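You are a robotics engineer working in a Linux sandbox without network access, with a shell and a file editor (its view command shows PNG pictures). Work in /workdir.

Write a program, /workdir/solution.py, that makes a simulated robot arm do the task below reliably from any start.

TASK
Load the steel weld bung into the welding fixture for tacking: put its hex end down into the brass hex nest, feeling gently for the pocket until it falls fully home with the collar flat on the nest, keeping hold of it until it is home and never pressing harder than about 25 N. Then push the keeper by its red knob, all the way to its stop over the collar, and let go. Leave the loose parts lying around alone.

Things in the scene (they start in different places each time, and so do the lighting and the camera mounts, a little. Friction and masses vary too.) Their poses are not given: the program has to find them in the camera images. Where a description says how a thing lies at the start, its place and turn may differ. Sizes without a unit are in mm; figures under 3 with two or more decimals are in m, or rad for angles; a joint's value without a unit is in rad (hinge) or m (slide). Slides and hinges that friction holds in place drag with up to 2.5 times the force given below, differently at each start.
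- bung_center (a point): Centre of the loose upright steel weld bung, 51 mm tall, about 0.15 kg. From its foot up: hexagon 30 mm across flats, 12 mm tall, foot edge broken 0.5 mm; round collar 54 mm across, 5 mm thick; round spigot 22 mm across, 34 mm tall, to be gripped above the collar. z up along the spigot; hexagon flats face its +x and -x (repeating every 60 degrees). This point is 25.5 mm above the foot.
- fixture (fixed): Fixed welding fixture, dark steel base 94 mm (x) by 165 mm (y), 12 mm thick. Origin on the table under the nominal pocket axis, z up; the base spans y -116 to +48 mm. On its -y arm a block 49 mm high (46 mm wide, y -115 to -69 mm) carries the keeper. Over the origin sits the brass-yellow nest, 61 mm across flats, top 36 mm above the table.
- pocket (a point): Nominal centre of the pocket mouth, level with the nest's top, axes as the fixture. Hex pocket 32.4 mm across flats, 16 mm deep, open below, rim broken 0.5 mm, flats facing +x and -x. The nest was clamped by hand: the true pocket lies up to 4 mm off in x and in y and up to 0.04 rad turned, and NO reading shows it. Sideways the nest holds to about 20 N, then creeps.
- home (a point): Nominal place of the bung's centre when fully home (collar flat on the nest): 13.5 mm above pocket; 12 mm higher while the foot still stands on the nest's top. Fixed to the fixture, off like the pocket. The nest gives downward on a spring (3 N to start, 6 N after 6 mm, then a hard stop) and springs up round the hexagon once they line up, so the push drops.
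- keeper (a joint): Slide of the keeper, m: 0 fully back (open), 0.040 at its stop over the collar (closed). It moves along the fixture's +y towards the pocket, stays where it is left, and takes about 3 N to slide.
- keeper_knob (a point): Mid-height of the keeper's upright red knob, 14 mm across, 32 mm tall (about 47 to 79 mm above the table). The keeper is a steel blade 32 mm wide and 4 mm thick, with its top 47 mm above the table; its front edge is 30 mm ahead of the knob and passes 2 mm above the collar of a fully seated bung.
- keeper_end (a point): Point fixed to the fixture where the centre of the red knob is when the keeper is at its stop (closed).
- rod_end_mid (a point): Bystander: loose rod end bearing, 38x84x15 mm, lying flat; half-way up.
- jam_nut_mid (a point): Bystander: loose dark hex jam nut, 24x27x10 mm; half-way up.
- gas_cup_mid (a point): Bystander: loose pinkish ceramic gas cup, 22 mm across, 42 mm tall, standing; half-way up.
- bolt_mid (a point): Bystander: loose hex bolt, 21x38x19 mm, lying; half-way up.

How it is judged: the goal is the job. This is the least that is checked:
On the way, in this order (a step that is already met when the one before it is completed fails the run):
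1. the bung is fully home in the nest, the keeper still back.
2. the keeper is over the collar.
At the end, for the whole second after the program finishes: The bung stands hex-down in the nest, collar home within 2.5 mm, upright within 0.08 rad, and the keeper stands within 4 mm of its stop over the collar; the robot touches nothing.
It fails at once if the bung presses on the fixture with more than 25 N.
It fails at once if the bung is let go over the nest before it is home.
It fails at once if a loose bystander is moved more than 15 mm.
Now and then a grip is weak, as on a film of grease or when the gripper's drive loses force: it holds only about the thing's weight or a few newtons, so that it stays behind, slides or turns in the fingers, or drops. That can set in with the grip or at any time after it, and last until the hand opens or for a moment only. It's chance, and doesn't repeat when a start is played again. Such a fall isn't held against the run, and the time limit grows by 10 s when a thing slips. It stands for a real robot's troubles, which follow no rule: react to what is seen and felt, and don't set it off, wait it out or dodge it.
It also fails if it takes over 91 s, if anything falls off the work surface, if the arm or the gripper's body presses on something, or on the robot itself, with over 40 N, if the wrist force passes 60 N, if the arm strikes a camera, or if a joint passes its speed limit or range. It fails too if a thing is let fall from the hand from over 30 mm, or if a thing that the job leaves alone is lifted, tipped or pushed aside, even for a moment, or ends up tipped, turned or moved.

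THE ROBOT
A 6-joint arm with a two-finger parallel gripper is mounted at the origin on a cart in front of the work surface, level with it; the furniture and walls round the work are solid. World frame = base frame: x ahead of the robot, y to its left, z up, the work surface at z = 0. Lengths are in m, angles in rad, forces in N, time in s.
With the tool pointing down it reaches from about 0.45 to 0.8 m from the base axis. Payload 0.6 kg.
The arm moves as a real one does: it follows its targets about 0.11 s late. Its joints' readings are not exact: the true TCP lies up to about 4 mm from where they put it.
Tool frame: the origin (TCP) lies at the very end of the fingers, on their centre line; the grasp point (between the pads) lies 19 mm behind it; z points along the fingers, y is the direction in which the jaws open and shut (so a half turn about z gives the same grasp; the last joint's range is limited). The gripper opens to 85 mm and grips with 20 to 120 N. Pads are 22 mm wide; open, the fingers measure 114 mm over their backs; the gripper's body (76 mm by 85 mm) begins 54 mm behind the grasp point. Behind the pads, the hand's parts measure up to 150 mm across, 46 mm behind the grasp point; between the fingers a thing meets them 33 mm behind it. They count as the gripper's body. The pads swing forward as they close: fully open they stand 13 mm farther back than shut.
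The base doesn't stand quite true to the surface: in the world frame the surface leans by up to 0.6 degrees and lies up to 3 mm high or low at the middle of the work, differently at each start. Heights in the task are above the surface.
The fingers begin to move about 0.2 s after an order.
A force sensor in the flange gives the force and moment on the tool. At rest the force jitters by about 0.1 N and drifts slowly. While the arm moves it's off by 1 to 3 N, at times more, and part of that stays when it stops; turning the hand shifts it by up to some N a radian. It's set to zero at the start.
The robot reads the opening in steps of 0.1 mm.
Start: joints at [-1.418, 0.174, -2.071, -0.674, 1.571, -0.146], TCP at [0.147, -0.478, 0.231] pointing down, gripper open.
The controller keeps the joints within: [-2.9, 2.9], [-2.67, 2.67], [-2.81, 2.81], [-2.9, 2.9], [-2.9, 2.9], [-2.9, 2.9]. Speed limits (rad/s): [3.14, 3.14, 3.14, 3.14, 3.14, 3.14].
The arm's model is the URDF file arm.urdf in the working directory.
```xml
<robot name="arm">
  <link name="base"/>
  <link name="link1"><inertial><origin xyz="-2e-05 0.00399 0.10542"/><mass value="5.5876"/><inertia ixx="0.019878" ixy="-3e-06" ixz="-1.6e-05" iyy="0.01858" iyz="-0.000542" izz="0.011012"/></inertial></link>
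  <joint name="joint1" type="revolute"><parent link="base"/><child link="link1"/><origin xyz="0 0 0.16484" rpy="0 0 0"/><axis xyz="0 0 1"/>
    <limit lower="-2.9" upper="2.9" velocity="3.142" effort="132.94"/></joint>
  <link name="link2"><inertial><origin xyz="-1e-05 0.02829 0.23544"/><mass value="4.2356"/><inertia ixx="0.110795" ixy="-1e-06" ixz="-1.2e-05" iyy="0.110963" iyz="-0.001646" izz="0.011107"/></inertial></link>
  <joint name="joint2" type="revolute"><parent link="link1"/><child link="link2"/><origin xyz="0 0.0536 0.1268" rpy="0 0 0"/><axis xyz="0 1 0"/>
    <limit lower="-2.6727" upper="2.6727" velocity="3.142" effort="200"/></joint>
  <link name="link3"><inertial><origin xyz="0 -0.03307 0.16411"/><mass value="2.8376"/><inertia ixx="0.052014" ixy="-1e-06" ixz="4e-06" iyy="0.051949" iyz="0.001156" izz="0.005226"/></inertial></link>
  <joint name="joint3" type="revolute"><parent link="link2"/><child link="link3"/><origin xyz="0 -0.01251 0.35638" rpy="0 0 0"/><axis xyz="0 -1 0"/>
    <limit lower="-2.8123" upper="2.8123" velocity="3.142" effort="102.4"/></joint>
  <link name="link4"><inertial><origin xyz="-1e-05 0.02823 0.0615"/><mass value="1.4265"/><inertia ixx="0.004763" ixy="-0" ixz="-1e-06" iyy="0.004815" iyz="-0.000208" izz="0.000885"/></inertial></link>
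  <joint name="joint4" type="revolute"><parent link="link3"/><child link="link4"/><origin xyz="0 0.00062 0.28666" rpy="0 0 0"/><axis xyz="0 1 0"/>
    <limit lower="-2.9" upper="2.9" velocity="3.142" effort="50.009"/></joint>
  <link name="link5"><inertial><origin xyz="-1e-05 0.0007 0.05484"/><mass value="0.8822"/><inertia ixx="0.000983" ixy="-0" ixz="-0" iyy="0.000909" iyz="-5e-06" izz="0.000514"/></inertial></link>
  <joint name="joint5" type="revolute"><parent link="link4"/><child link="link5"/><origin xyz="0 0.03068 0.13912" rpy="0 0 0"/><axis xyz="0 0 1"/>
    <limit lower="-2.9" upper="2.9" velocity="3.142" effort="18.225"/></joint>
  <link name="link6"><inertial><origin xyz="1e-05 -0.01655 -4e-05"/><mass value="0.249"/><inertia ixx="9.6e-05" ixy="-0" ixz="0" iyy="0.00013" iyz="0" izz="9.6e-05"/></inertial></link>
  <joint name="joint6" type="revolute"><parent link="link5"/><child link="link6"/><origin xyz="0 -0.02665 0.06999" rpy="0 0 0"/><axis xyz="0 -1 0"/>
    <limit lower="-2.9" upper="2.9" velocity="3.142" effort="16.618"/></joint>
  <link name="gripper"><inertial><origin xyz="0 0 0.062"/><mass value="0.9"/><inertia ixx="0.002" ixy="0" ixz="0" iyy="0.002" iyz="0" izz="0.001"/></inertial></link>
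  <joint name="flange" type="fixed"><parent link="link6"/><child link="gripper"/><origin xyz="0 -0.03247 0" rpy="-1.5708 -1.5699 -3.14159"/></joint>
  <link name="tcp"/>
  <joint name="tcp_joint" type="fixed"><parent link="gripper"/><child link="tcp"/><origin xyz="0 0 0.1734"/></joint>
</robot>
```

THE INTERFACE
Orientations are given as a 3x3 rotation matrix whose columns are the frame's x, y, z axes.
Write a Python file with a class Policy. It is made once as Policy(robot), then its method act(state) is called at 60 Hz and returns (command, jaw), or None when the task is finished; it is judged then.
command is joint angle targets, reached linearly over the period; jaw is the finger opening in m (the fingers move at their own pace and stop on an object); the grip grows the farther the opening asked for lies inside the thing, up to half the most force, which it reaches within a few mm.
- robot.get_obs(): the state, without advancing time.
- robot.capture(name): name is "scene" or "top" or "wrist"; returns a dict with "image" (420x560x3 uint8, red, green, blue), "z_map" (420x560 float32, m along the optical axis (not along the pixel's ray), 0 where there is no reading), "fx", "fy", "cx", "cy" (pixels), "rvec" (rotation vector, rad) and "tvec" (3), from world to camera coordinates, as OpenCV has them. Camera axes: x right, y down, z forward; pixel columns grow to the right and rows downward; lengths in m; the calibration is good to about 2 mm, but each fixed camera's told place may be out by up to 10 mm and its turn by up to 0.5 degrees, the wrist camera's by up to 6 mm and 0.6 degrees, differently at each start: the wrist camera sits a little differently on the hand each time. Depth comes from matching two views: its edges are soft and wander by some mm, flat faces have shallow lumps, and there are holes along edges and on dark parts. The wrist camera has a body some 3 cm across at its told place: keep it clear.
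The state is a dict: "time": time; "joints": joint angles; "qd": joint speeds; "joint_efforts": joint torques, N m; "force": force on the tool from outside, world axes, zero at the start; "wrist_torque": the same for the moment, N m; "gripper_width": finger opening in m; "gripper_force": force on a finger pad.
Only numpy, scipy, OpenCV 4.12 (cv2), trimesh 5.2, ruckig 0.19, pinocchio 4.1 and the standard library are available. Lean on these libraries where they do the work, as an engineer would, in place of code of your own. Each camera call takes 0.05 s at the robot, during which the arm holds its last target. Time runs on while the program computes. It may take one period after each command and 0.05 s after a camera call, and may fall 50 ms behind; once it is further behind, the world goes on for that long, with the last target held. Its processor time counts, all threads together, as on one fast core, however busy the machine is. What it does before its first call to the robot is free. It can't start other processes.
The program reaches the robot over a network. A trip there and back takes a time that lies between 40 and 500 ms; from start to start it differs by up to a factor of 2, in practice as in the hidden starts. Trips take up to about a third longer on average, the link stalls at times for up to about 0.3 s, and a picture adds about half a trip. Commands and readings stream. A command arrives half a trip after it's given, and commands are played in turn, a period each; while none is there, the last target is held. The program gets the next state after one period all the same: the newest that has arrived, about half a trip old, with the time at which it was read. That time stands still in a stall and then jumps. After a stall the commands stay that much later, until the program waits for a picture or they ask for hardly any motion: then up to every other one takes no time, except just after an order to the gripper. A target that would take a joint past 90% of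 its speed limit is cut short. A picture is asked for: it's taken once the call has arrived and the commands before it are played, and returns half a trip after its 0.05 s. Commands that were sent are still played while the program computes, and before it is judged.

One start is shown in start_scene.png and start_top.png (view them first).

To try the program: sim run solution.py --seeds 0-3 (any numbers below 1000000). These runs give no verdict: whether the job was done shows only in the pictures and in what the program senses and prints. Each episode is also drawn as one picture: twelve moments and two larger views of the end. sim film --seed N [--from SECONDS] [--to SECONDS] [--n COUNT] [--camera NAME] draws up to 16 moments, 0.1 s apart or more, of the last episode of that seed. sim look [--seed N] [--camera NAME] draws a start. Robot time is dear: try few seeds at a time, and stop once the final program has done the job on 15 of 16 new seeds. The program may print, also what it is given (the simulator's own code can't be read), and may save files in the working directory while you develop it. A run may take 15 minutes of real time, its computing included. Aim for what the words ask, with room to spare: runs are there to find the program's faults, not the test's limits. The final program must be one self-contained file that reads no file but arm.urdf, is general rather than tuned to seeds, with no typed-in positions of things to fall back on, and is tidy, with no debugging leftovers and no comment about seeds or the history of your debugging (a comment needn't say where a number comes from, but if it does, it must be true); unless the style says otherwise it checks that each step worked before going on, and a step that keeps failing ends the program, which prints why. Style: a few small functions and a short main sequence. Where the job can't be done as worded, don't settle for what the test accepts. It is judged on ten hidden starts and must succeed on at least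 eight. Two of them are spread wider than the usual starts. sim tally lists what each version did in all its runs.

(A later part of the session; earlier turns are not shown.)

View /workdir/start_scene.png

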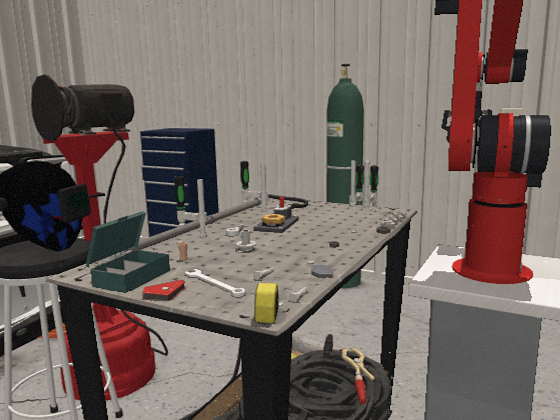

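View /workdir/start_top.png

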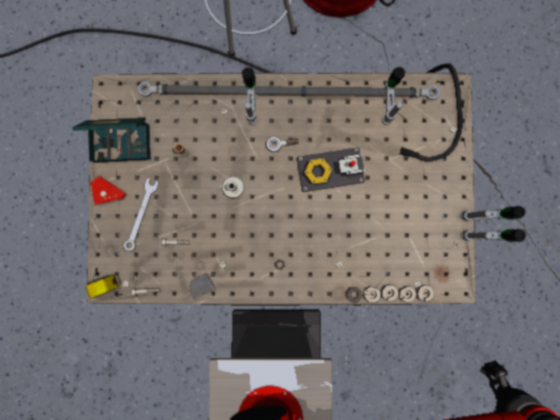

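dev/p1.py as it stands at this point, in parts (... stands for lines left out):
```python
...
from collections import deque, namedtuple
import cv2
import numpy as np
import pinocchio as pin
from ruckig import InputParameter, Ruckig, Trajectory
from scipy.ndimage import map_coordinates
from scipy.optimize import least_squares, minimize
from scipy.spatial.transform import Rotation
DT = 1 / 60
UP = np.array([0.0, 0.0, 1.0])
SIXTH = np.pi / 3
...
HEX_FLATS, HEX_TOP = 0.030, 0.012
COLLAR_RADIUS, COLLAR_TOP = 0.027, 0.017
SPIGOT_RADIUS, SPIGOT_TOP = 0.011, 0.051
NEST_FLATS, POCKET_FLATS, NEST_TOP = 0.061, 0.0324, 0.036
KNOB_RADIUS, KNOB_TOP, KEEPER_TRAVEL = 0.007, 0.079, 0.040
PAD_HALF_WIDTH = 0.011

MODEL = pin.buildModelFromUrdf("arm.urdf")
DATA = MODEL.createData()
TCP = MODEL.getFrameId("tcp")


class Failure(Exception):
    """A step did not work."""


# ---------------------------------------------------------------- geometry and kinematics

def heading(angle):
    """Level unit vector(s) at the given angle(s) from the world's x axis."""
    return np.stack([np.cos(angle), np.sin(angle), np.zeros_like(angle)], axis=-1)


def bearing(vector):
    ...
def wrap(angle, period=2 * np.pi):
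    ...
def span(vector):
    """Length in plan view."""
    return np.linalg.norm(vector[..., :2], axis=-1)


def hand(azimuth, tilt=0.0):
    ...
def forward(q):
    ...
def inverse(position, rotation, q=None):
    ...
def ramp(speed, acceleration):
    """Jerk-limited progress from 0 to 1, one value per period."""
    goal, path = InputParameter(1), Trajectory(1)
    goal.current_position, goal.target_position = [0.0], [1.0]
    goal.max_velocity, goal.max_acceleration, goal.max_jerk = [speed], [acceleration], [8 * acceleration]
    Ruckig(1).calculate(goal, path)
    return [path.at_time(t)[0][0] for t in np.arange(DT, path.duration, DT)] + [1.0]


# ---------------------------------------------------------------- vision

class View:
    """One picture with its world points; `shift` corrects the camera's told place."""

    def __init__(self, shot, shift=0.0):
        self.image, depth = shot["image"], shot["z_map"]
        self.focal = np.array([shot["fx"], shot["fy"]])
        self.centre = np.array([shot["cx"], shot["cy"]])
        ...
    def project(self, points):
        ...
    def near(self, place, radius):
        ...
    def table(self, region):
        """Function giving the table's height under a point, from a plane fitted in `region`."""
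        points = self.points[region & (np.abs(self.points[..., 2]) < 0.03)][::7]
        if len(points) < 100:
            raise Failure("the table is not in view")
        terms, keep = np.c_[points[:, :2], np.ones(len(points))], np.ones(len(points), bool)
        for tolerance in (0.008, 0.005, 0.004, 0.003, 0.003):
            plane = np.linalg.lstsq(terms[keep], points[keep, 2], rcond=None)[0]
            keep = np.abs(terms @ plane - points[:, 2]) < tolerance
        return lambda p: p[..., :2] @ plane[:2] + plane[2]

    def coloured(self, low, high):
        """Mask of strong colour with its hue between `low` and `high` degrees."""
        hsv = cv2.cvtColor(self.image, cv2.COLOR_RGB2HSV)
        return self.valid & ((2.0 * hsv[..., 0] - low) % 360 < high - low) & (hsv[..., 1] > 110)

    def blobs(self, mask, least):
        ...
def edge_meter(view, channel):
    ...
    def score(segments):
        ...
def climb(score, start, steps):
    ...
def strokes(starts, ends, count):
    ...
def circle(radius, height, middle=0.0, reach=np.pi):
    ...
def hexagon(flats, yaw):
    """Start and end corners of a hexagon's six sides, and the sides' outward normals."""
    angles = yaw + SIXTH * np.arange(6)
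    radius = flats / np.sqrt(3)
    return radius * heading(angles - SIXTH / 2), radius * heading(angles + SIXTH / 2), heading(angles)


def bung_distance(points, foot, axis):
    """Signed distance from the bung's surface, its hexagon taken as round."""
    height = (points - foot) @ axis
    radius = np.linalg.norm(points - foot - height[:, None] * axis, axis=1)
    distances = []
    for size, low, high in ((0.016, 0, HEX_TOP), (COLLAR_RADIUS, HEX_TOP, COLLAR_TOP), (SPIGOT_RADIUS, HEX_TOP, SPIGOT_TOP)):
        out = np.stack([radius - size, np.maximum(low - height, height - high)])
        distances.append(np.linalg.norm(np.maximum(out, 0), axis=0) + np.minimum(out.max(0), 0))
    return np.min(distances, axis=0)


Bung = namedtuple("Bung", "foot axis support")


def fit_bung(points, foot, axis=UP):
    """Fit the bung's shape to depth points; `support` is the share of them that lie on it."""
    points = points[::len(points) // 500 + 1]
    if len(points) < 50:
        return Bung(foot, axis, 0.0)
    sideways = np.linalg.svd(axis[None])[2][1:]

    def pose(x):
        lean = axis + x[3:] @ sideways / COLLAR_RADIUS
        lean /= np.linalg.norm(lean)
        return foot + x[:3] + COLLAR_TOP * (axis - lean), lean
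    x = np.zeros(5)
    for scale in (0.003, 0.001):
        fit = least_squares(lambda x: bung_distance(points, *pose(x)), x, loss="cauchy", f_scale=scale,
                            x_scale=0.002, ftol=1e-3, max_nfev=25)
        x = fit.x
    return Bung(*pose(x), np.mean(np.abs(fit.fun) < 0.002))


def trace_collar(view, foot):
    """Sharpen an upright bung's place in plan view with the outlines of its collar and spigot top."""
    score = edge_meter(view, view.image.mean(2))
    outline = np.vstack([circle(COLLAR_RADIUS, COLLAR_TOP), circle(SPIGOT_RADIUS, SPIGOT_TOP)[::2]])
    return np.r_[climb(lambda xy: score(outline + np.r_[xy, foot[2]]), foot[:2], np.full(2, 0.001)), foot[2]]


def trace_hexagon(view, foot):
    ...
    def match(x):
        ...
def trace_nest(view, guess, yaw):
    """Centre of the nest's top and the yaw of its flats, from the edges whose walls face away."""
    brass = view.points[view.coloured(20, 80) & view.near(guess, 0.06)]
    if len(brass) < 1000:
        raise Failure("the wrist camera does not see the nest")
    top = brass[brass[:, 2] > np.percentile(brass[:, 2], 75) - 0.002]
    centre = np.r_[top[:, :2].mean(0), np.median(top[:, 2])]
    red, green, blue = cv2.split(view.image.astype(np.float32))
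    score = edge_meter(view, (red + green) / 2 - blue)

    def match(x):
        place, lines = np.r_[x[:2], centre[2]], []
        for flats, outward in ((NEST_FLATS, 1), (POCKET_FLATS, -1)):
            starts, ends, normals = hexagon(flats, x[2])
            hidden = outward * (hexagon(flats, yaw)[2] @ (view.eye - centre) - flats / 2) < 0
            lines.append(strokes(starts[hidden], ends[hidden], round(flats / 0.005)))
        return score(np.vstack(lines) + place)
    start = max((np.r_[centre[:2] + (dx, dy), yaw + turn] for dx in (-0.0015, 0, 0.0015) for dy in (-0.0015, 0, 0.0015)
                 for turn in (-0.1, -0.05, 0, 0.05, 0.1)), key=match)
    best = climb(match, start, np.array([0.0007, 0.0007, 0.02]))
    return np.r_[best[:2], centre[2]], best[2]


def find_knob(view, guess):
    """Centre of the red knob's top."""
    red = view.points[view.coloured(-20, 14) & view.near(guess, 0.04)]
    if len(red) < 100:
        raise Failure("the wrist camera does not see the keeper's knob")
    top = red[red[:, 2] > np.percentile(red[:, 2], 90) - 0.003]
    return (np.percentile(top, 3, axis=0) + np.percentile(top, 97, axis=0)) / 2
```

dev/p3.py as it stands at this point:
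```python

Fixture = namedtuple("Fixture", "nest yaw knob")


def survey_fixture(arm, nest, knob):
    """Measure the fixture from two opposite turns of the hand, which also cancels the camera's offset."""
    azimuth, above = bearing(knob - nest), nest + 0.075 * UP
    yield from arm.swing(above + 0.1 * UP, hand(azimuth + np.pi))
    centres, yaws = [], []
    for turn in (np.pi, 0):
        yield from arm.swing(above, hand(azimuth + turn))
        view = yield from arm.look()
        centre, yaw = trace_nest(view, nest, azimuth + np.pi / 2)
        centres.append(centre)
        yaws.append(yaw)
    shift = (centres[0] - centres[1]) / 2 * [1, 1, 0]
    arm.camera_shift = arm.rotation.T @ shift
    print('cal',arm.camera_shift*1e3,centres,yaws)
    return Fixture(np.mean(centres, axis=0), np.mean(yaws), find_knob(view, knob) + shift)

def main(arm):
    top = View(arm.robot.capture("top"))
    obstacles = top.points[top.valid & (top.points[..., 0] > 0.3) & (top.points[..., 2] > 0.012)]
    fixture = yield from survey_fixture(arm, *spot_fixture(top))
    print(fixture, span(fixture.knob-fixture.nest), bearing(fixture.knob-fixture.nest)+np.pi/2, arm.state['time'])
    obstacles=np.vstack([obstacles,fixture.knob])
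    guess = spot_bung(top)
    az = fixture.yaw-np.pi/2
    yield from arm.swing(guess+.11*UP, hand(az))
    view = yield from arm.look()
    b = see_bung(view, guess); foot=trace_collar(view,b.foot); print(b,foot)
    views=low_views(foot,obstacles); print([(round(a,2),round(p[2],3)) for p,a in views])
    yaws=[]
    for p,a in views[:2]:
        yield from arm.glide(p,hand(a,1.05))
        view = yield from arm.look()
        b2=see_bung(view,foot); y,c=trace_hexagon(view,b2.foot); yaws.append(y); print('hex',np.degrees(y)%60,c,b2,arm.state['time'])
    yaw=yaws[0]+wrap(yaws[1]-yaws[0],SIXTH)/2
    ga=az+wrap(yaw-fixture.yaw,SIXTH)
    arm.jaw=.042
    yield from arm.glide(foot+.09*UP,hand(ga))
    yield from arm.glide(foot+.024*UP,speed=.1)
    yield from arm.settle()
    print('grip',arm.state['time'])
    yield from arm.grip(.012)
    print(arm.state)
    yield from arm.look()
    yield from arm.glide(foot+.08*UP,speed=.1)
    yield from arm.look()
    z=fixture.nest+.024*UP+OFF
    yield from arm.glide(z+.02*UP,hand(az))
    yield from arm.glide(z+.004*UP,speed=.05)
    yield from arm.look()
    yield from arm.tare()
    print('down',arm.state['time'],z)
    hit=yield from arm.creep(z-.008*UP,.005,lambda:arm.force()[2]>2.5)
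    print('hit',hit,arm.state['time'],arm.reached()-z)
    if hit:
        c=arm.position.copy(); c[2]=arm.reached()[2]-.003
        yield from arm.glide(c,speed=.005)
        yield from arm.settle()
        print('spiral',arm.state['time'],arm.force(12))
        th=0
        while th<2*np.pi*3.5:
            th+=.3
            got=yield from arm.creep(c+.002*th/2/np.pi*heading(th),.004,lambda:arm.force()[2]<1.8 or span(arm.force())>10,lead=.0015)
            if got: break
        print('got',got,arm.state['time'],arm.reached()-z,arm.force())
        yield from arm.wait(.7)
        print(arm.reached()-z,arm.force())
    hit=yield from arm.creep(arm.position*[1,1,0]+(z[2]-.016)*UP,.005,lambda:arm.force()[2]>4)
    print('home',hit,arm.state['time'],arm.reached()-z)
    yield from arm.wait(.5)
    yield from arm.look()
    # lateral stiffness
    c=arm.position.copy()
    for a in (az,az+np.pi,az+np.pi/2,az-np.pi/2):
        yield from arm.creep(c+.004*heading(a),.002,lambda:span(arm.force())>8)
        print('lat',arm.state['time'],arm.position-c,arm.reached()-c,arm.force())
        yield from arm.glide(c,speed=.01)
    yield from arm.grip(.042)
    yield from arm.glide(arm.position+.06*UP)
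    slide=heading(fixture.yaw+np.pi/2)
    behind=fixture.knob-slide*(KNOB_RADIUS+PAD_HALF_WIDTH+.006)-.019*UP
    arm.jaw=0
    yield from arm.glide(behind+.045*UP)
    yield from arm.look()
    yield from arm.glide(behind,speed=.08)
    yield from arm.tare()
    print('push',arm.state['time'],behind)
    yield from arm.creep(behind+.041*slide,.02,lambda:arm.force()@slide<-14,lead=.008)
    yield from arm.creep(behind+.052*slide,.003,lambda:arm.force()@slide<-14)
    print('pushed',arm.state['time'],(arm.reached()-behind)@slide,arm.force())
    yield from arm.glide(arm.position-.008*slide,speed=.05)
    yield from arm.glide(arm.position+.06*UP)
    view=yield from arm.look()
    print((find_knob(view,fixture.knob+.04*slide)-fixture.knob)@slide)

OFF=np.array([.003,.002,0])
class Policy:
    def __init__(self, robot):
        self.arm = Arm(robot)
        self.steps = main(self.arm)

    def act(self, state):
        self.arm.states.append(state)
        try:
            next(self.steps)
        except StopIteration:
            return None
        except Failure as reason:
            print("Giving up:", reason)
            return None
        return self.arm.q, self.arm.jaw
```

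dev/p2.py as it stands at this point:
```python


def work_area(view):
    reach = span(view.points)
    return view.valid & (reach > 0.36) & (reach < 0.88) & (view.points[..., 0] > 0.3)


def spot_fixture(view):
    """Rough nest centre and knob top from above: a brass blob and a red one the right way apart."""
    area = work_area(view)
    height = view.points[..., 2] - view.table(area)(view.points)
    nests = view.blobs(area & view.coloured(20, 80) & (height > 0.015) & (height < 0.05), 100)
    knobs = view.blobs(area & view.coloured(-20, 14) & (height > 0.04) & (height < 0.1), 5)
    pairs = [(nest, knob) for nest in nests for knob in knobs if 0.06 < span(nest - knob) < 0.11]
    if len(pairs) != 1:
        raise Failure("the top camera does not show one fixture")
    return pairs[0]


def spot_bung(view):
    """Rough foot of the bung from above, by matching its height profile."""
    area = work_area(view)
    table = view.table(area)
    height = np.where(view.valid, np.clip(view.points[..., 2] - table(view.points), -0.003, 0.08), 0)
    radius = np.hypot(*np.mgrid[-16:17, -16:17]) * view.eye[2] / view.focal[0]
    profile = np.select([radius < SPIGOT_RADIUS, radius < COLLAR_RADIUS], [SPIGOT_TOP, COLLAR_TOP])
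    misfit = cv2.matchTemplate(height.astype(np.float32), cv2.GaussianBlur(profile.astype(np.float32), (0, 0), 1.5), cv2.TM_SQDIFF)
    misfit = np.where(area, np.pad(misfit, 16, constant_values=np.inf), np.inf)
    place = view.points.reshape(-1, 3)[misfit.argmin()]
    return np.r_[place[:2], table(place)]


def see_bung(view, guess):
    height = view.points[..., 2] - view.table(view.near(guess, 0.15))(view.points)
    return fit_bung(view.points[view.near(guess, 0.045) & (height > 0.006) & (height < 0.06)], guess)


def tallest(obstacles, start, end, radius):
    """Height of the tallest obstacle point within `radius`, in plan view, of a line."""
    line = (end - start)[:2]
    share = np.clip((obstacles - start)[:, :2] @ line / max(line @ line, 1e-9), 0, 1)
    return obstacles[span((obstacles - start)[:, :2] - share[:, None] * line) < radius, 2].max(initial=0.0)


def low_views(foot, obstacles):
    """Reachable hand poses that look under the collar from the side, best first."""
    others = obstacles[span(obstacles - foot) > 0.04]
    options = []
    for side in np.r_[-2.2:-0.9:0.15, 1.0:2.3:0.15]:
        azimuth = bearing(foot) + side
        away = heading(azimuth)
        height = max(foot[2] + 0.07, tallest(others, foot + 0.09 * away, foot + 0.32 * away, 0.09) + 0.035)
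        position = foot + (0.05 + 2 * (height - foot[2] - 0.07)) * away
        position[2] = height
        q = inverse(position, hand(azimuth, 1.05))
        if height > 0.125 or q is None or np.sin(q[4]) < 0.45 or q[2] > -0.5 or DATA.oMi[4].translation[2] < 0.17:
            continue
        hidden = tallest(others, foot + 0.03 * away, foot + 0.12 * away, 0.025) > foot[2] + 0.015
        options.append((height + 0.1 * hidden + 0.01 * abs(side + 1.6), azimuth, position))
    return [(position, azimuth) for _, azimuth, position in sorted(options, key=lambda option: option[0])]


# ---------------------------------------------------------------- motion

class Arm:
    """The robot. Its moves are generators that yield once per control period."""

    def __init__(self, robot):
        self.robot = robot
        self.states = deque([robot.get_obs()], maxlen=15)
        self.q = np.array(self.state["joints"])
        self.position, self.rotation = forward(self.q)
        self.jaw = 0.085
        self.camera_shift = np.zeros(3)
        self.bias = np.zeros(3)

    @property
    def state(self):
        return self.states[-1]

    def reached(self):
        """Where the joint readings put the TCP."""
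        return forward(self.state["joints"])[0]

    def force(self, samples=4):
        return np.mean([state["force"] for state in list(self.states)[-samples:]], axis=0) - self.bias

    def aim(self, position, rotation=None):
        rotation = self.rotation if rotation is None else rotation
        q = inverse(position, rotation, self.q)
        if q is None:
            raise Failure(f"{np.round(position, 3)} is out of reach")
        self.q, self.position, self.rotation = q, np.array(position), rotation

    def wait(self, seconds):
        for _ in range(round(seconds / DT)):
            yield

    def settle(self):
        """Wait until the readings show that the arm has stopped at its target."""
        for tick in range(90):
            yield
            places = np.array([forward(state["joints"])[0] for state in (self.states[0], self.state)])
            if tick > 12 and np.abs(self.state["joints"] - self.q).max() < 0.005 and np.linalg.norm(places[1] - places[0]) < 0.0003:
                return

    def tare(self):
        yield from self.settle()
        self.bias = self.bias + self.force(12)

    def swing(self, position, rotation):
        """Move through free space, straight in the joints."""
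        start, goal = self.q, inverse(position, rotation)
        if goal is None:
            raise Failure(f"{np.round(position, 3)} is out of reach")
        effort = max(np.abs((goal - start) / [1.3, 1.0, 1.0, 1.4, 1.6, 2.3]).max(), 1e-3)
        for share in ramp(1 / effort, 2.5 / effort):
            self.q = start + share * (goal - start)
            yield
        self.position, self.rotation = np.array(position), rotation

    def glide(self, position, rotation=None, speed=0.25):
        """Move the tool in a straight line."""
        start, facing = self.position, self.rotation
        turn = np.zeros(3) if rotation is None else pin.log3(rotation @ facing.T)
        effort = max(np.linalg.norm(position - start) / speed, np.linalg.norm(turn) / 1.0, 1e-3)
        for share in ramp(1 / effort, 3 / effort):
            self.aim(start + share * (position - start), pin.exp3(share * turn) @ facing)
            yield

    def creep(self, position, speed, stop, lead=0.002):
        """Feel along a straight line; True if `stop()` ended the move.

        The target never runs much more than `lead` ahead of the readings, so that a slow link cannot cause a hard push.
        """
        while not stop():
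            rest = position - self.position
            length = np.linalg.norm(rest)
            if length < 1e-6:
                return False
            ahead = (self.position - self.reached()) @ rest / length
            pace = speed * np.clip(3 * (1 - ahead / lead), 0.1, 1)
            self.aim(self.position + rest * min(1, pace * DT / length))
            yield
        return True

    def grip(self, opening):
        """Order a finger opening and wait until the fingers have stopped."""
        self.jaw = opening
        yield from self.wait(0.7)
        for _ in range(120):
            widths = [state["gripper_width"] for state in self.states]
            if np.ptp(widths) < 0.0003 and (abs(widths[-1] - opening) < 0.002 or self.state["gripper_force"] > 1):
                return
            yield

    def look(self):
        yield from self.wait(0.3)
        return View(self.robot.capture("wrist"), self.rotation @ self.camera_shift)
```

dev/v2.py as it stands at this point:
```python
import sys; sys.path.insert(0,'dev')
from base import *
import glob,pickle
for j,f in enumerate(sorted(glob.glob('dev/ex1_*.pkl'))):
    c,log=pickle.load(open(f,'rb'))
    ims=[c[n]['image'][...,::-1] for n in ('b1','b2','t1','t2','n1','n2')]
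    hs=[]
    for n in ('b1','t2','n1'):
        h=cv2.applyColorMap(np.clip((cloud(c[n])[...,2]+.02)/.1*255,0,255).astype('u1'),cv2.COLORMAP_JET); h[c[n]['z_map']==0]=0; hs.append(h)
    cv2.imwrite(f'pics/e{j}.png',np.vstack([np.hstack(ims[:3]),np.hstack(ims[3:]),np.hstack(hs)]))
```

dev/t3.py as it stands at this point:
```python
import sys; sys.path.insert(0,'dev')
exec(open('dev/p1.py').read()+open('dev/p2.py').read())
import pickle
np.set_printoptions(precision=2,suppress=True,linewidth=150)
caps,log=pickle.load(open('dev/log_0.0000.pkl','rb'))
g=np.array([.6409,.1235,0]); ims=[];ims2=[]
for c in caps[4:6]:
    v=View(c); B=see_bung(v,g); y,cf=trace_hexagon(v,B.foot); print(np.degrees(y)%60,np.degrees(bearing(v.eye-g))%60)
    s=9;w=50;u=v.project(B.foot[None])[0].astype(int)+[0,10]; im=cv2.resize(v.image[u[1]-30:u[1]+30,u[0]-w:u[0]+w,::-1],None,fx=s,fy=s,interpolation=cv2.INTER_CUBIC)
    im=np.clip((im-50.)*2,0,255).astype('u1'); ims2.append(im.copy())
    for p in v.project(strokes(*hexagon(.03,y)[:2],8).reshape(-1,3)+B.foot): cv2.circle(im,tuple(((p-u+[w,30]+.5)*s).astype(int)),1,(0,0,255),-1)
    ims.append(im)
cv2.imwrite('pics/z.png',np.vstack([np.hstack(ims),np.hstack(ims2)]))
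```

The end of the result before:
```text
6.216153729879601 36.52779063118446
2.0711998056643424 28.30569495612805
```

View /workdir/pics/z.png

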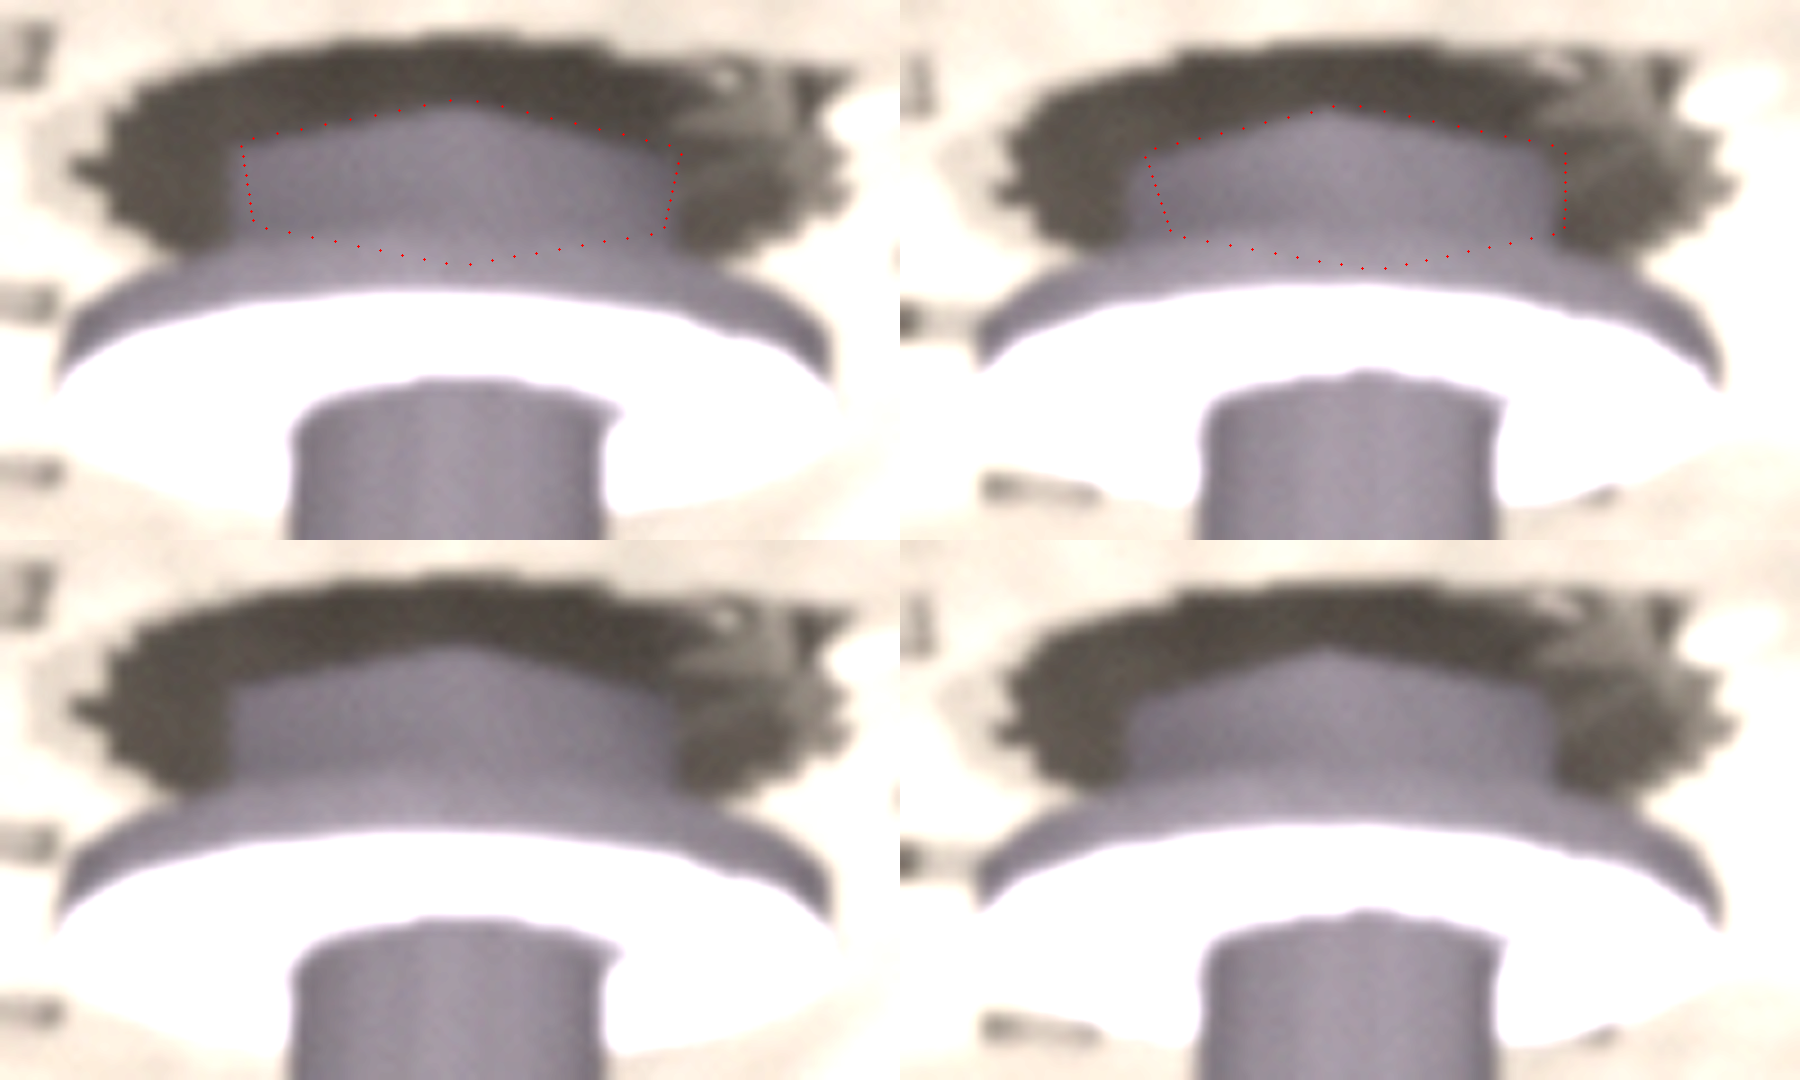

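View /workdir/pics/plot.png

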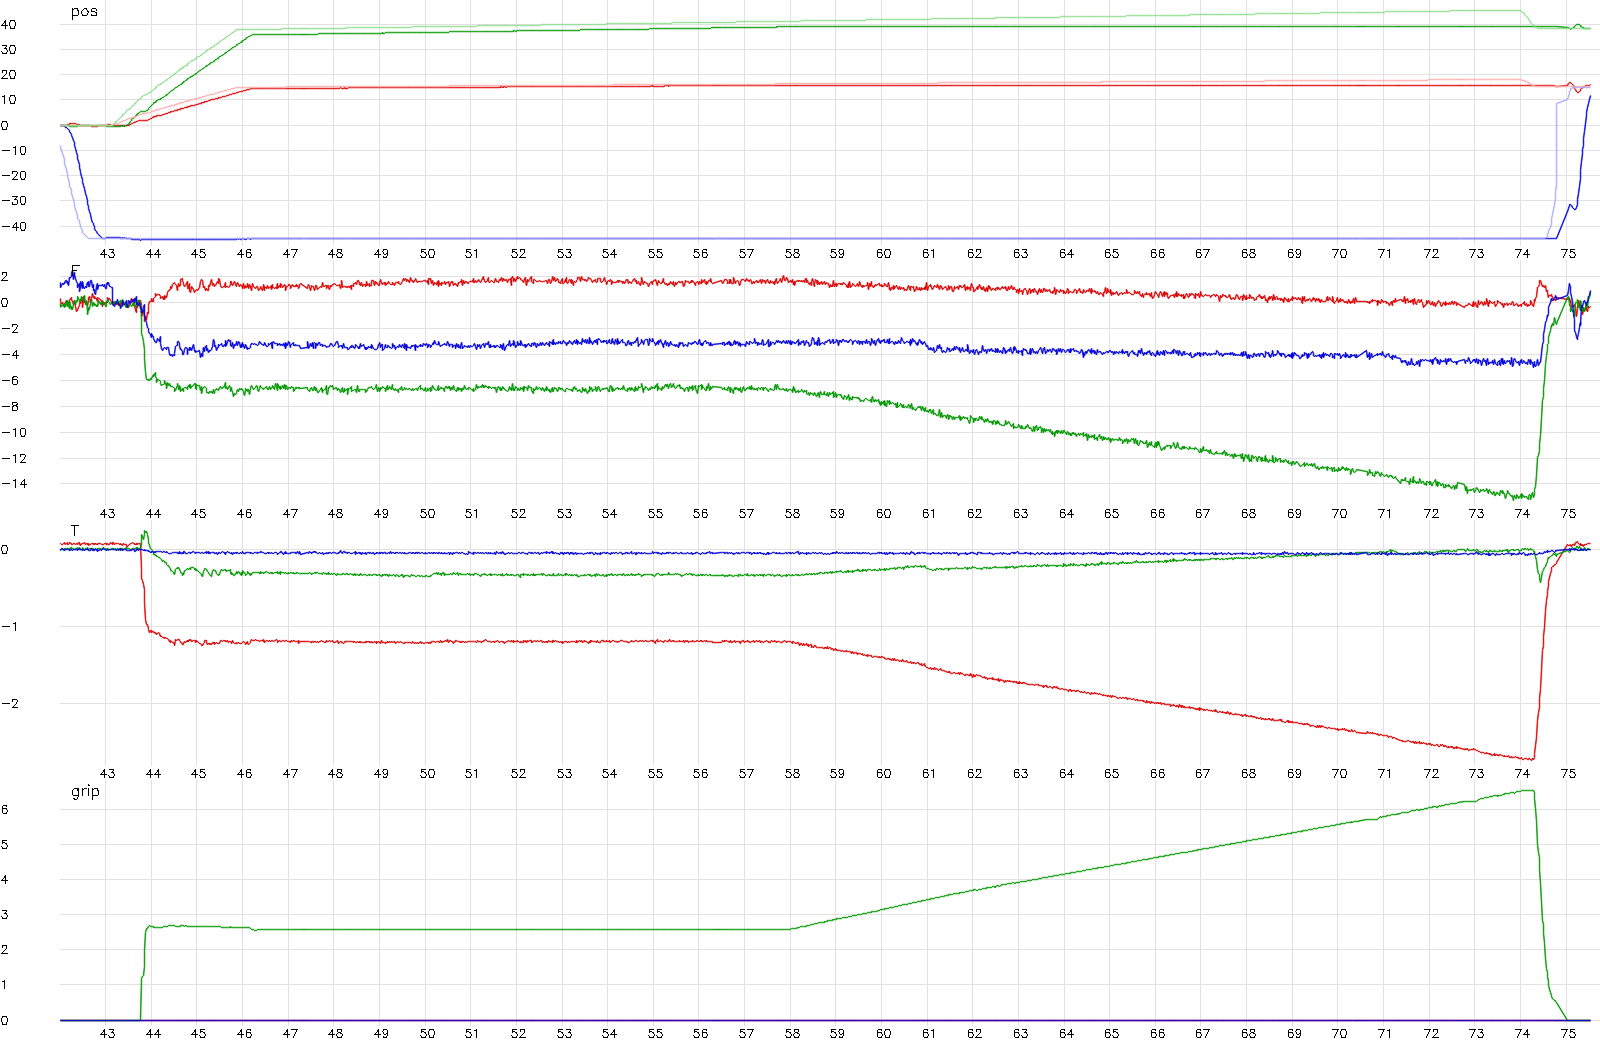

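```bash
cd /workdir; cat > solution.py <<'E'
"""Load the weld bung into the fixture's hex nest, then push the keeper over its collar."""
from collections import deque, namedtuple

import cv2
import numpy as np
import pinocchio as pin
from ruckig import InputParameter, Ruckig, Trajectory
from scipy.ndimage import map_coordinates
from scipy.optimize import least_squares
from scipy.spatial.transform import Rotation

DT = 1 / 60
UP = np.array([0.0, 0.0, 1.0])
SIXTH = np.pi / 3

# Sizes of the parts, m. Heights on the bung count from its foot.
HEX_FLATS, FOOT_FLATS, HEX_TOP = 0.030, 0.029, 0.012
COLLAR_RADIUS, COLLAR_TOP = 0.027, 0.017
SPIGOT_RADIUS, SPIGOT_TOP = 0.011, 0.051
NEST_FLATS, POCKET_FLATS = 0.061, 0.0324
KNOB_RADIUS, KEEPER_TRAVEL = 0.007, 0.040
PAD_HALF_WIDTH = 0.011

GRIP_HEIGHT = 0.024  # fingertips above the bung's foot
JAW_WIDE, JAW_CLEAR, JAW_TIGHT = 0.085, 0.042, 0.012
LOW_TILT = 1.05  # tilt of the hand for looking under the collar

MODEL = pin.buildModelFromUrdf("arm.urdf")
DATA = MODEL.createData()
TCP = MODEL.getFrameId("tcp")

Bung = namedtuple("Bung", "foot axis support")
Fixture = namedtuple("Fixture", "nest yaw knob")


class Failure(Exception):
    """A step did not work."""


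# ---------------------------------------------------------------- geometry and kinematics

def heading(angle):
    """Level unit vector(s) at the given angle(s) from the world's x axis."""
    return np.stack([np.cos(angle), np.sin(angle), np.zeros_like(angle)], axis=-1)


def bearing(vector):
    return np.arctan2(vector[1], vector[0])


def wrap(angle, period=2 * np.pi):
    return (angle + period / 2) % period - period / 2


def span(vector):
    """Length in plan view."""
    return np.linalg.norm(vector[..., :2], axis=-1)


def hand(azimuth, tilt=0.0):
    """Tool pointing down, jaws level, its camera side towards `azimuth`; `tilt` swings the camera low."""
    return Rotation.from_euler("ZYX", [azimuth, tilt, np.pi]).as_matrix()


def forward(q):
    pin.framesForwardKinematics(MODEL, DATA, q)
    return DATA.oMf[TCP].translation.copy(), DATA.oMf[TCP].rotation.copy()


def inverse(position, azimuth, tilt=0.0, q=None):
    """Joint angles for a hand pose, near `q` or else in the elbow-up posture; None if out of reach."""
    if q is None:
        q = np.array([bearing(position), 0.7, -1.85, -0.98, np.pi / 2, wrap(bearing(position) - azimuth)])
    rotation = hand(azimuth, tilt)
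    for _ in range(40):
        p, r = forward(q)
        error = np.r_[position - p, pin.log3(rotation @ r.T)]
        if np.abs(error).max() < 1e-6:
            return q if (np.abs(q) < MODEL.upperPositionLimit - 0.06).all() else None
        jacobian = pin.computeFrameJacobian(MODEL, DATA, q, TCP, pin.LOCAL_WORLD_ALIGNED)
        step = np.linalg.solve(jacobian.T @ jacobian + 1e-5 * np.eye(6), jacobian.T @ error)
        q = q + step * min(1.0, 0.3 / np.abs(step).max())
    return None


def comfortable(position, azimuth, tilt):
    """Whether a pose is in reach, clear of singular postures and keeps the forearm well above the table."""
    q = inverse(position, azimuth, tilt)
    return q is not None and np.sin(q[4]) > 0.45 and -2.65 < q[2] < -0.5 and DATA.oMi[4].translation[2] > 0.17


def ramp(duration):
    """Jerk-limited progress from 0 to 1, one value per period, at a top speed of 1 / `duration`."""
    speed = 1 / max(duration, 0.01)
    goal, path = InputParameter(1), Trajectory(1)
    goal.current_position, goal.target_position = [0.0], [1.0]
    goal.max_velocity, goal.max_acceleration, goal.max_jerk = [speed], [3 * speed], [20 * speed]
    Ruckig(1).calculate(goal, path)
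    return [path.at_time(t)[0][0] for t in np.arange(DT, path.duration, DT)] + [1.0]


def tallest(obstacles, start, end, radius):
    """Height of the tallest obstacle point within `radius`, in plan view, of a line."""
    line, offsets = (end - start)[:2], (obstacles - start)[:, :2]
    share = np.clip(offsets @ line / max(line @ line, 1e-9), 0, 1)
    return obstacles[span(offsets - share[:, None] * line) < radius, 2].max(initial=0.0)


def strokes(starts, ends, count):
    """Lines cut into `count` short segments each, shape (n, 2, 3), stopping short of the corners."""
    knots = starts[:, None] + np.linspace(0.08, 0.92, count + 1)[:, None] * (ends - starts)[:, None]
    return np.stack([knots[:, :-1], knots[:, 1:]], axis=2).reshape(-1, 2, 3)


def arc(radius, height, middle=0.0, reach=np.pi):
    knots = radius * heading(middle + np.linspace(-reach, reach, 33)) + height * UP
    return np.stack([knots[:-1], knots[1:]], axis=1)


def hexagon(flats, yaw):
    """Start and end corners of a hexagon's six sides, and the sides' outward normals."""
    angles, radius = yaw + SIXTH * np.arange(6), flats / np.sqrt(3)
    return radius * heading(angles - SIXTH / 2), radius * heading(angles + SIXTH / 2), heading(angles)


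def bung_distance(points, foot, axis):
    """Signed distance from the bung's surface, its hexagon taken as round."""
    height = (points - foot) @ axis
    radius = np.linalg.norm(points - foot - height[:, None] * axis, axis=1)
    distances = []
    for size, low, high in ((0.53 * HEX_FLATS, 0, HEX_TOP), (COLLAR_RADIUS, HEX_TOP, COLLAR_TOP),
                            (SPIGOT_RADIUS, HEX_TOP, SPIGOT_TOP)):
        out = np.stack([radius - size, np.maximum(low - height, height - high)])
        distances.append(np.linalg.norm(np.maximum(out, 0), axis=0) + np.minimum(out.max(0), 0))
    return np.min(distances, axis=0)


# ---------------------------------------------------------------- vision

class View:
    """One picture with its world points; `shift` corrects the camera's told place."""

    def __init__(self, shot, shift=0.0):
        self.image, depth = shot["image"], shot["z_map"]
        self.focal, self.centre = np.array([shot["fx"], shot["fy"]]), np.array([shot["cx"], shot["cy"]])
        self.rotation = cv2.Rodrigues(np.asarray(shot["rvec"], float))[0]
        self.eye = shift - self.rotation.T @ shot["tvec"]
        rays = (np.dstack(np.indices(depth.shape)[::-1]) - self.centre) / self.focal
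        self.points = np.dstack([rays * depth[..., None], depth]) @ self.rotation + self.eye
        self.valid = depth > 0

    def project(self, points):
        local = (points - self.eye) @ self.rotation.T
        return local[..., :2] / local[..., 2:] * self.focal + self.centre

    def near(self, place, radius):
        return self.valid & (span(self.points - place) < radius)

    def heights(self, region):
        """Each pixel's height above the table, whose plane is fitted in `region`."""
        points = self.points[region & (np.abs(self.points[..., 2]) < 0.03)][::7]
        if len(points) < 100:
            raise Failure("the table is not in view")
        terms, keep = np.c_[points[:, :2], np.ones(len(points))], np.ones(len(points), bool)
        for tolerance in (0.008, 0.005, 0.004, 0.003, 0.003):
            plane = np.linalg.lstsq(terms[keep], points[keep, 2], rcond=None)[0]
            keep = np.abs(terms @ plane - points[:, 2]) < tolerance
        return np.where(self.valid, self.points[..., 2] - self.points[..., :2] @ plane[:2] - plane[2], 0.0)

    def coloured(self, low, high):
        """Mask of strong colour with its hue between `low` and `high` degrees."""
        hsv = cv2.cvtColor(self.image, cv2.COLOR_RGB2HSV)
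        return self.valid & ((2.0 * hsv[..., 0] - low) % 360 < high - low) & (hsv[..., 1] > 110) & (hsv[..., 2] > 35)

    def brass(self):
        return self.coloured(20, 80)

    def red(self):
        return self.coloured(-20, 14)

    def blobs(self, mask, least):
        """Centres of the patches of `mask` that have at least `least` pixels, largest first."""
        _, labels, stats, _ = cv2.connectedComponentsWithStats(mask.astype(np.uint8))
        sizes = stats[1:, cv2.CC_STAT_AREA]
        return [self.points[labels == i + 1].mean(0) for i in np.argsort(-sizes) if sizes[i] >= least]


class Edges:
    """Matches outlines, given as short 3-D segments, to the edges in one channel of a view."""

    def __init__(self, view, channel):
        self.view = view
        self.slopes = np.gradient(cv2.GaussianBlur(channel.astype(np.float32), (0, 0), 0.8))

    def across(self, segments, offsets):
        """The segments' pixels and normals, and the contrast at `offsets` pixels along the normals."""
        ends = self.view.project(segments)
        middles, normals = ends.mean(1), (ends[:, 1] - ends[:, 0])[:, ::-1] * [1, -1]
        normals /= np.linalg.norm(normals, axis=1, keepdims=True)
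        probes = middles[:, None] + offsets[:, None] * normals[:, None]
        down, right = (map_coordinates(s, [probes[..., 1], probes[..., 0]], order=1) for s in self.slopes)
        return middles, normals, np.abs(right * normals[:, :1] + down * normals[:, 1:])

    def contrast(self, segments):
        return np.sqrt(self.across(segments, np.zeros(1))[2]).mean()

    def snap(self, outline, x):
        """Fit the parameters of `outline(x)`; also tells which of its segments then lie on an edge."""
        for reach in (4, 2, 2):
            offsets = np.linspace(-reach, reach, 4 * reach + 1)
            middles, normals, contrast = self.across(outline(x), offsets)
            peak = contrast.max(1, keepdims=True)
            weights = np.maximum(contrast - 0.7 * peak, 0) + 1e-9
            found = middles + normals * (weights @ offsets / weights.sum(1))[:, None]
            trust = np.minimum(peak[:, 0] / 4, 1)
            fit = least_squares(lambda x: trust * ((self.view.project(outline(x).mean(1)) - found) * normals).sum(1),
                                x, loss="cauchy", f_scale=reach / 6, x_scale="jac", ftol=1e-4, max_nfev=15)
            x = fit.x
        return x, (np.abs(fit.fun) < 0.6 * trust) & (trust > 0.3)


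def work_area(view):
    reach = span(view.points)
    return view.valid & (reach > 0.36) & (reach < 0.88) & (view.points[..., 0] > 0.3)


def spot_fixture(top):
    """Rough nest and knob from above: a brass patch and a red one the right way apart."""
    area = work_area(top)
    height = top.heights(area)
    nests = top.blobs(area & top.brass() & (height > 0.015) & (height < 0.05), 100)
    knobs = top.blobs(area & top.red() & (height > 0.04) & (height < 0.1), 5)
    for nest in nests:
        for knob in knobs:
            if 0.06 < span(nest - knob) < 0.11:
                return nest, knob
    raise Failure("the top camera does not show the fixture")


def spot_bung(top):
    """Rough foot of the upright bung from above, by matching its height profile."""
    area = work_area(top)
    height = top.heights(area)
    radius = np.hypot(*np.mgrid[-16:17, -16:17]) * top.eye[2] / top.focal[0]
    profile = np.select([radius < SPIGOT_RADIUS, radius < COLLAR_RADIUS], [SPIGOT_TOP, COLLAR_TOP])
    misfit = cv2.matchTemplate(np.clip(height, -0.003, 0.08).astype(np.float32),
                               cv2.GaussianBlur(profile.astype(np.float32), (0, 0), 1.5), cv2.TM_SQDIFF)
    best = np.where(area, np.pad(misfit, 16, constant_values=np.inf), np.inf).argmin()
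    return top.points.reshape(-1, 3)[best] - height.flat[best] * UP


def trace_nest(view, guess, yaw):
    """Centre of the nest's top and the yaw of its flats, from the edges whose walls face away."""
    brass = view.points[view.brass() & view.near(guess, 0.06)]
    if len(brass) < 1000:
        raise Failure("the wrist camera does not see the nest")
    top = brass[brass[:, 2] > np.percentile(brass[:, 2], 75) - 0.002]
    centre = np.r_[top[:, :2].mean(0), np.median(top[:, 2])]
    facing = hexagon(NEST_FLATS, yaw)[2] @ (view.eye - centre)
    rings = ((NEST_FLATS, facing < NEST_FLATS / 2, 12), (POCKET_FLATS, facing > POCKET_FLATS / 2, 6))

    def outline(x):
        lines = [strokes(*(corners[sides] for corners in hexagon(flats, x[2])[:2]), count) for flats, sides, count in rings]
        return np.vstack(lines) + np.r_[x[:2], centre[2]]
    x, matched = Edges(view, view.image @ [0.5, 0.5, -1.0]).snap(outline, np.r_[centre[:2], yaw])
    if matched.mean() < 0.5:
        raise Failure("the nest's outline does not match the picture")
    return np.r_[x[:2], centre[2]], x[2]


def find_knob(view, guess):
    """Centre of the red knob's top."""
    red = view.points[view.red() & view.near(guess, 0.06)]
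    if len(red) < 100:
        raise Failure("the wrist camera does not see the keeper's knob")
    top = red[red[:, 2] > np.percentile(red[:, 2], 90) - 0.003]
    return np.percentile(top, [3, 97], axis=0).mean(0)


def fit_bung(points, foot, axis=UP):
    """Fit the bung's shape to depth points; `support` is the share of them that lie on it."""
    if len(points) < 200:
        return Bung(foot, axis, 0.0)
    points = points[::len(points) // 500 + 1]
    sideways = np.linalg.svd(axis[None])[2][1:]

    def pose(x):
        lean = axis + x[3:] @ sideways / COLLAR_RADIUS
        lean /= np.linalg.norm(lean)
        return foot + x[:3] + COLLAR_TOP * (axis - lean), lean
    x = np.zeros(5)
    for scale in (0.003, 0.001):
        fit = least_squares(lambda x: bung_distance(points, *pose(x)), x, loss="cauchy", f_scale=scale,
                            x_scale=0.002, ftol=1e-3, max_nfev=25)
        x = fit.x
    return Bung(*pose(x), np.mean(np.abs(fit.fun) < 0.002))


def see_upright(view, guess):
    """The bung standing with its foot near `guess`."""
    rise = view.points[..., 2] - guess[2]
    return fit_bung(view.points[view.near(guess, 0.042) & (rise > 0.01) & (rise < 0.065)], guess)


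def trace_collar(view, foot):
    """Sharpen an upright bung's place in plan view with the outlines of its collar and spigot top."""
    rims = np.vstack([arc(COLLAR_RADIUS, COLLAR_TOP), arc(SPIGOT_RADIUS, SPIGOT_TOP)])
    xy, _ = Edges(view, view.image.mean(2)).snap(lambda xy: rims + np.r_[xy, foot[2]], foot[:2])
    return np.r_[xy, foot[2]]


def trace_hexagon(view, foot):
    """Yaw of the bung's flats from a low view under its collar, and the share of their outline that was seen."""
    edges, towards = Edges(view, view.image.mean(2)), bearing(view.eye - foot)
    flanks = SPIGOT_RADIUS * heading(towards + np.array([-0.5, 0.5]) * np.pi)
    body = np.vstack([arc(COLLAR_RADIUS, COLLAR_TOP, towards, 2.4),
                      strokes(flanks + COLLAR_TOP * UP, flanks + SPIGOT_TOP * UP, 10)])
    foot, _ = edges.snap(lambda place: body + place, foot)

    def sides(yaw, near):
        """The foot's edges and the upright edges at its sides, as far as a yaw of `near` shows them."""
        facing = hexagon(HEX_FLATS, near)[2] @ (view.eye - foot) - HEX_FLATS / 2
        wide, seen = facing > 0.3 * span(view.eye - foot), facing > 0
        starts, ends, _ = hexagon(FOOT_FLATS, yaw)
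        corners = hexagon(HEX_FLATS, yaw)[0][seen != np.roll(seen, 1)]
        return np.vstack([strokes(starts[wide], ends[wide], 14), strokes(corners + 0.001 * UP, corners + 0.007 * UP, 4)])
    rough = max(np.arange(30) * SIXTH / 30, key=lambda yaw: edges.contrast(sides(yaw, yaw) + foot))
    x, matched = edges.snap(lambda x: np.vstack([body, sides(x[3], rough) + x[4] * UP]) + x[:3], np.r_[foot, rough, 0.0])
    return x[3], matched[len(body):].mean()


def see_held(view, position, azimuth):
    """The bung between the fingers of the hand, which points down at the given pose."""
    x, y, z = np.moveaxis((view.points - position) @ hand(azimuth), 2, 0)
    between = (np.abs(y) < SPIGOT_RADIUS - 0.003) & (z > -0.045)
    beyond = (z > -0.002) & ((np.abs(x) > PAD_HALF_WIDTH + 0.003) | (z > 0.004))
    chosen = view.near(position, COLLAR_RADIUS + 0.002) & (between | beyond) & (z < GRIP_HEIGHT - 0.004) & ~view.brass()
    return fit_bung(view.points[chosen], position - GRIP_HEIGHT * UP)


def collar_gap(view, bung):
    """How far the collar's underside stands above the nest's top."""
    rim = view.points[view.brass() & view.near(bung.foot, 0.04) & ~view.near(bung.foot, COLLAR_RADIUS + 0.002)]
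    if len(rim) < 50:
        raise Failure("the nest's rim is not in view")
    return bung.foot[2] + HEX_TOP - np.percentile(rim[:, 2], 70)

E
cat > dev/t4.py <<'E'
import sys; sys.path.insert(0,'dev'); sys.path.insert(0,'.')
from solution import *
import glob,pickle,time
np.set_printoptions(precision=2,suppress=True,linewidth=150)
for f in sorted(glob.glob('dev/ex1_*.pkl')):
    c,log=pickle.load(open(f,'rb')); top=View(c['top']); n,k=spot_fixture(top); b=spot_bung(top)
    for nm in ('b1','b2','t1','t2'):
        v=View(c[nm]); t0=time.time(); B=see_upright(v,b)
        print(nm,B.foot*1e3,B.axis,B.support,end=' ')
        if nm[0]=='b': print(trace_collar(v,B.foot)*1e3)
        else:
            y,cf=trace_hexagon(v,B.foot); print(np.degrees(y)%60,cf,time.time()-t0)
    for nm in ('n1','n2'):
        v=View(c[nm]); ce,y=trace_nest(v,n,bearing(k-n)+np.pi/2); print(nm,ce*1e3,np.degrees(y))
caps,log=pickle.load(open('dev/log_0.0000.pkl','rb'))
g=np.array([.6409,.1235,0])
for c in caps[4:6]:
    v=View(c); B=see_upright(v,g); y,cf=trace_hexagon(v,B.foot); print(np.degrees(y)%60,cf)
for c in caps[6:10]:
    v=View(c,c['rot']@c['shift']); B=see_held(v,c['pos'],bearing(c['rot'][:,0])); print(c['t'],(B.foot-c['pos'])@c['rot']*1e3,B.axis,B.support,B.foot*1e3, collar_gap(v,B)*1e3 if c['t']>17 else '')
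P=top.points[top.valid&(top.points[...,2]>.075)&(top.points[...,0]>.25)]
for key in np.unique((P[:,:2]/.04).round(),axis=0):
    m=((P[:,:2]/.04).round()==key).all(1)
    if key[0]<23: print(key*.04,P[m,2].max().round(3),end='; ')
E
python dev/t4.py
```

```text
b1 [622.   198.96   1.85] [-0.01 -0.02  1.  ] 0.9376344086021505 [621.11 198.72   1.85]
b2 [617.87 208.24   2.05] [0.01 0.   1.  ] 0.9372384937238494 [618.5  208.27   2.05]
t1 [618.47 207.15  10.79] [-0.01 -0.02  1.  ] 0.9066390041493776 47.994255051498655 0.8055555555555556 0.04863452911376953
t2 [618.78 206.26  10.72] [-0.   -0.01  1.  ] 0.9363057324840764 36.66665184093907 0.36 0.04727983474731445
n1 [ 521.56 -138.82   34.92] -22.985983996842382
n2 [ 521.53 -138.75   34.8 ] -23.07821181830916
b1 [561.27 154.33   6.18] [0.01 0.   1.  ] 0.7930327868852459 [562.91 156.3    6.18]
b2 [569.37 161.29   6.15] [0.01 0.   1.  ] 0.81 [569.38 159.81   6.15]
t1 [569.67 159.01   3.58] [0. 0. 1.] 0.9708939708939709 58.18014684150399 0.9444444444444444 0.040358781814575195
t2 [567.   159.02   5.96] [ 0.11 -0.03  0.99] 0.919917864476386 58.06857831167445 1.0 0.046582937240600586
n1 [434.41 -75.79  38.18] 27.350854020860943
n2 [434.43 -75.54  37.96] 27.212831868875508
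5.494113965651797 0.9722222222222222
5.303644700062614 1.0
14.3583 [-0.27 -0.16 23.75] [ 0.01 -0.01  1.  ] 0.9641350210970464 [641.02 123.79  -1.1 ] 
15.9833 [-0.25  0.82 24.58] [ 0.01 -0.01  1.  ] 0.9771309771309772 [640.05 123.69  54.07] 
19.2 [-0.39 -0.11 24.  ] [-0.01 -0.01  1.  ] 0.9818548387096774 [ 585.77 -201.7    39.48] 15.780109347586967
27.3 [ 0.43  0.65 23.77] [ 0.01 -0.01  1.  ] 0.984 [ 584.19 -203.39   20.79] 0.23994303609189277
[0.32 0.44] 0.08; [0.36 0.44] 0.079; [ 0.44 -0.6 ] 0.137; [ 0.44 -0.56] 0.136; [ 0.48 -0.6 ] 0.135; [ 0.48 -0.56] 0.139; [ 0.48 -0.52] 0.14; [ 0.48 -0.48] 0.142; [ 0.48 -0.16] 0.076; [ 0.52 -0.6 ] 0.134; [ 0.52 -0.56] 0.139; [ 0.52 -0.52] 0.141; [ 0.52 -0.48] 0.151; [0.72 0.32] 0.14; [0.72 0.36] 0.138; [0.72 0.4 ] 0.139; [0.72 0.44] 0.14; [0.72 0.48] 0.13; [ 0.76 -0.32] 0.135; [ 0.76 -0.28] 0.163; [0.76 0.04] 0.168; [0.76 0.08] 0.162; [0.76 0.32] 0.115; [0.76 0.36] 0.112; [0.76 0.4 ] 0.117; [0.76 0.44] 0.112; [0.76 0.48] 0.102; [ 0.8  -0.32] 0.076; [ 0.8  -0.28] 0.13; [0.8  0.04] 0.125; [0.8  0.08] 0.148; [ 0.84 -0.32] 0.154; [ 0.84 -0.28] 0.176; [0.84 0.04] 0.176; [0.84 0.08] 0.177; [ 0.88 -0.32] 0.125; [ 0.88 -0.28] 0.119; [0.88 0.04] 0.096; [0.88 0.08] 0.143;
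```

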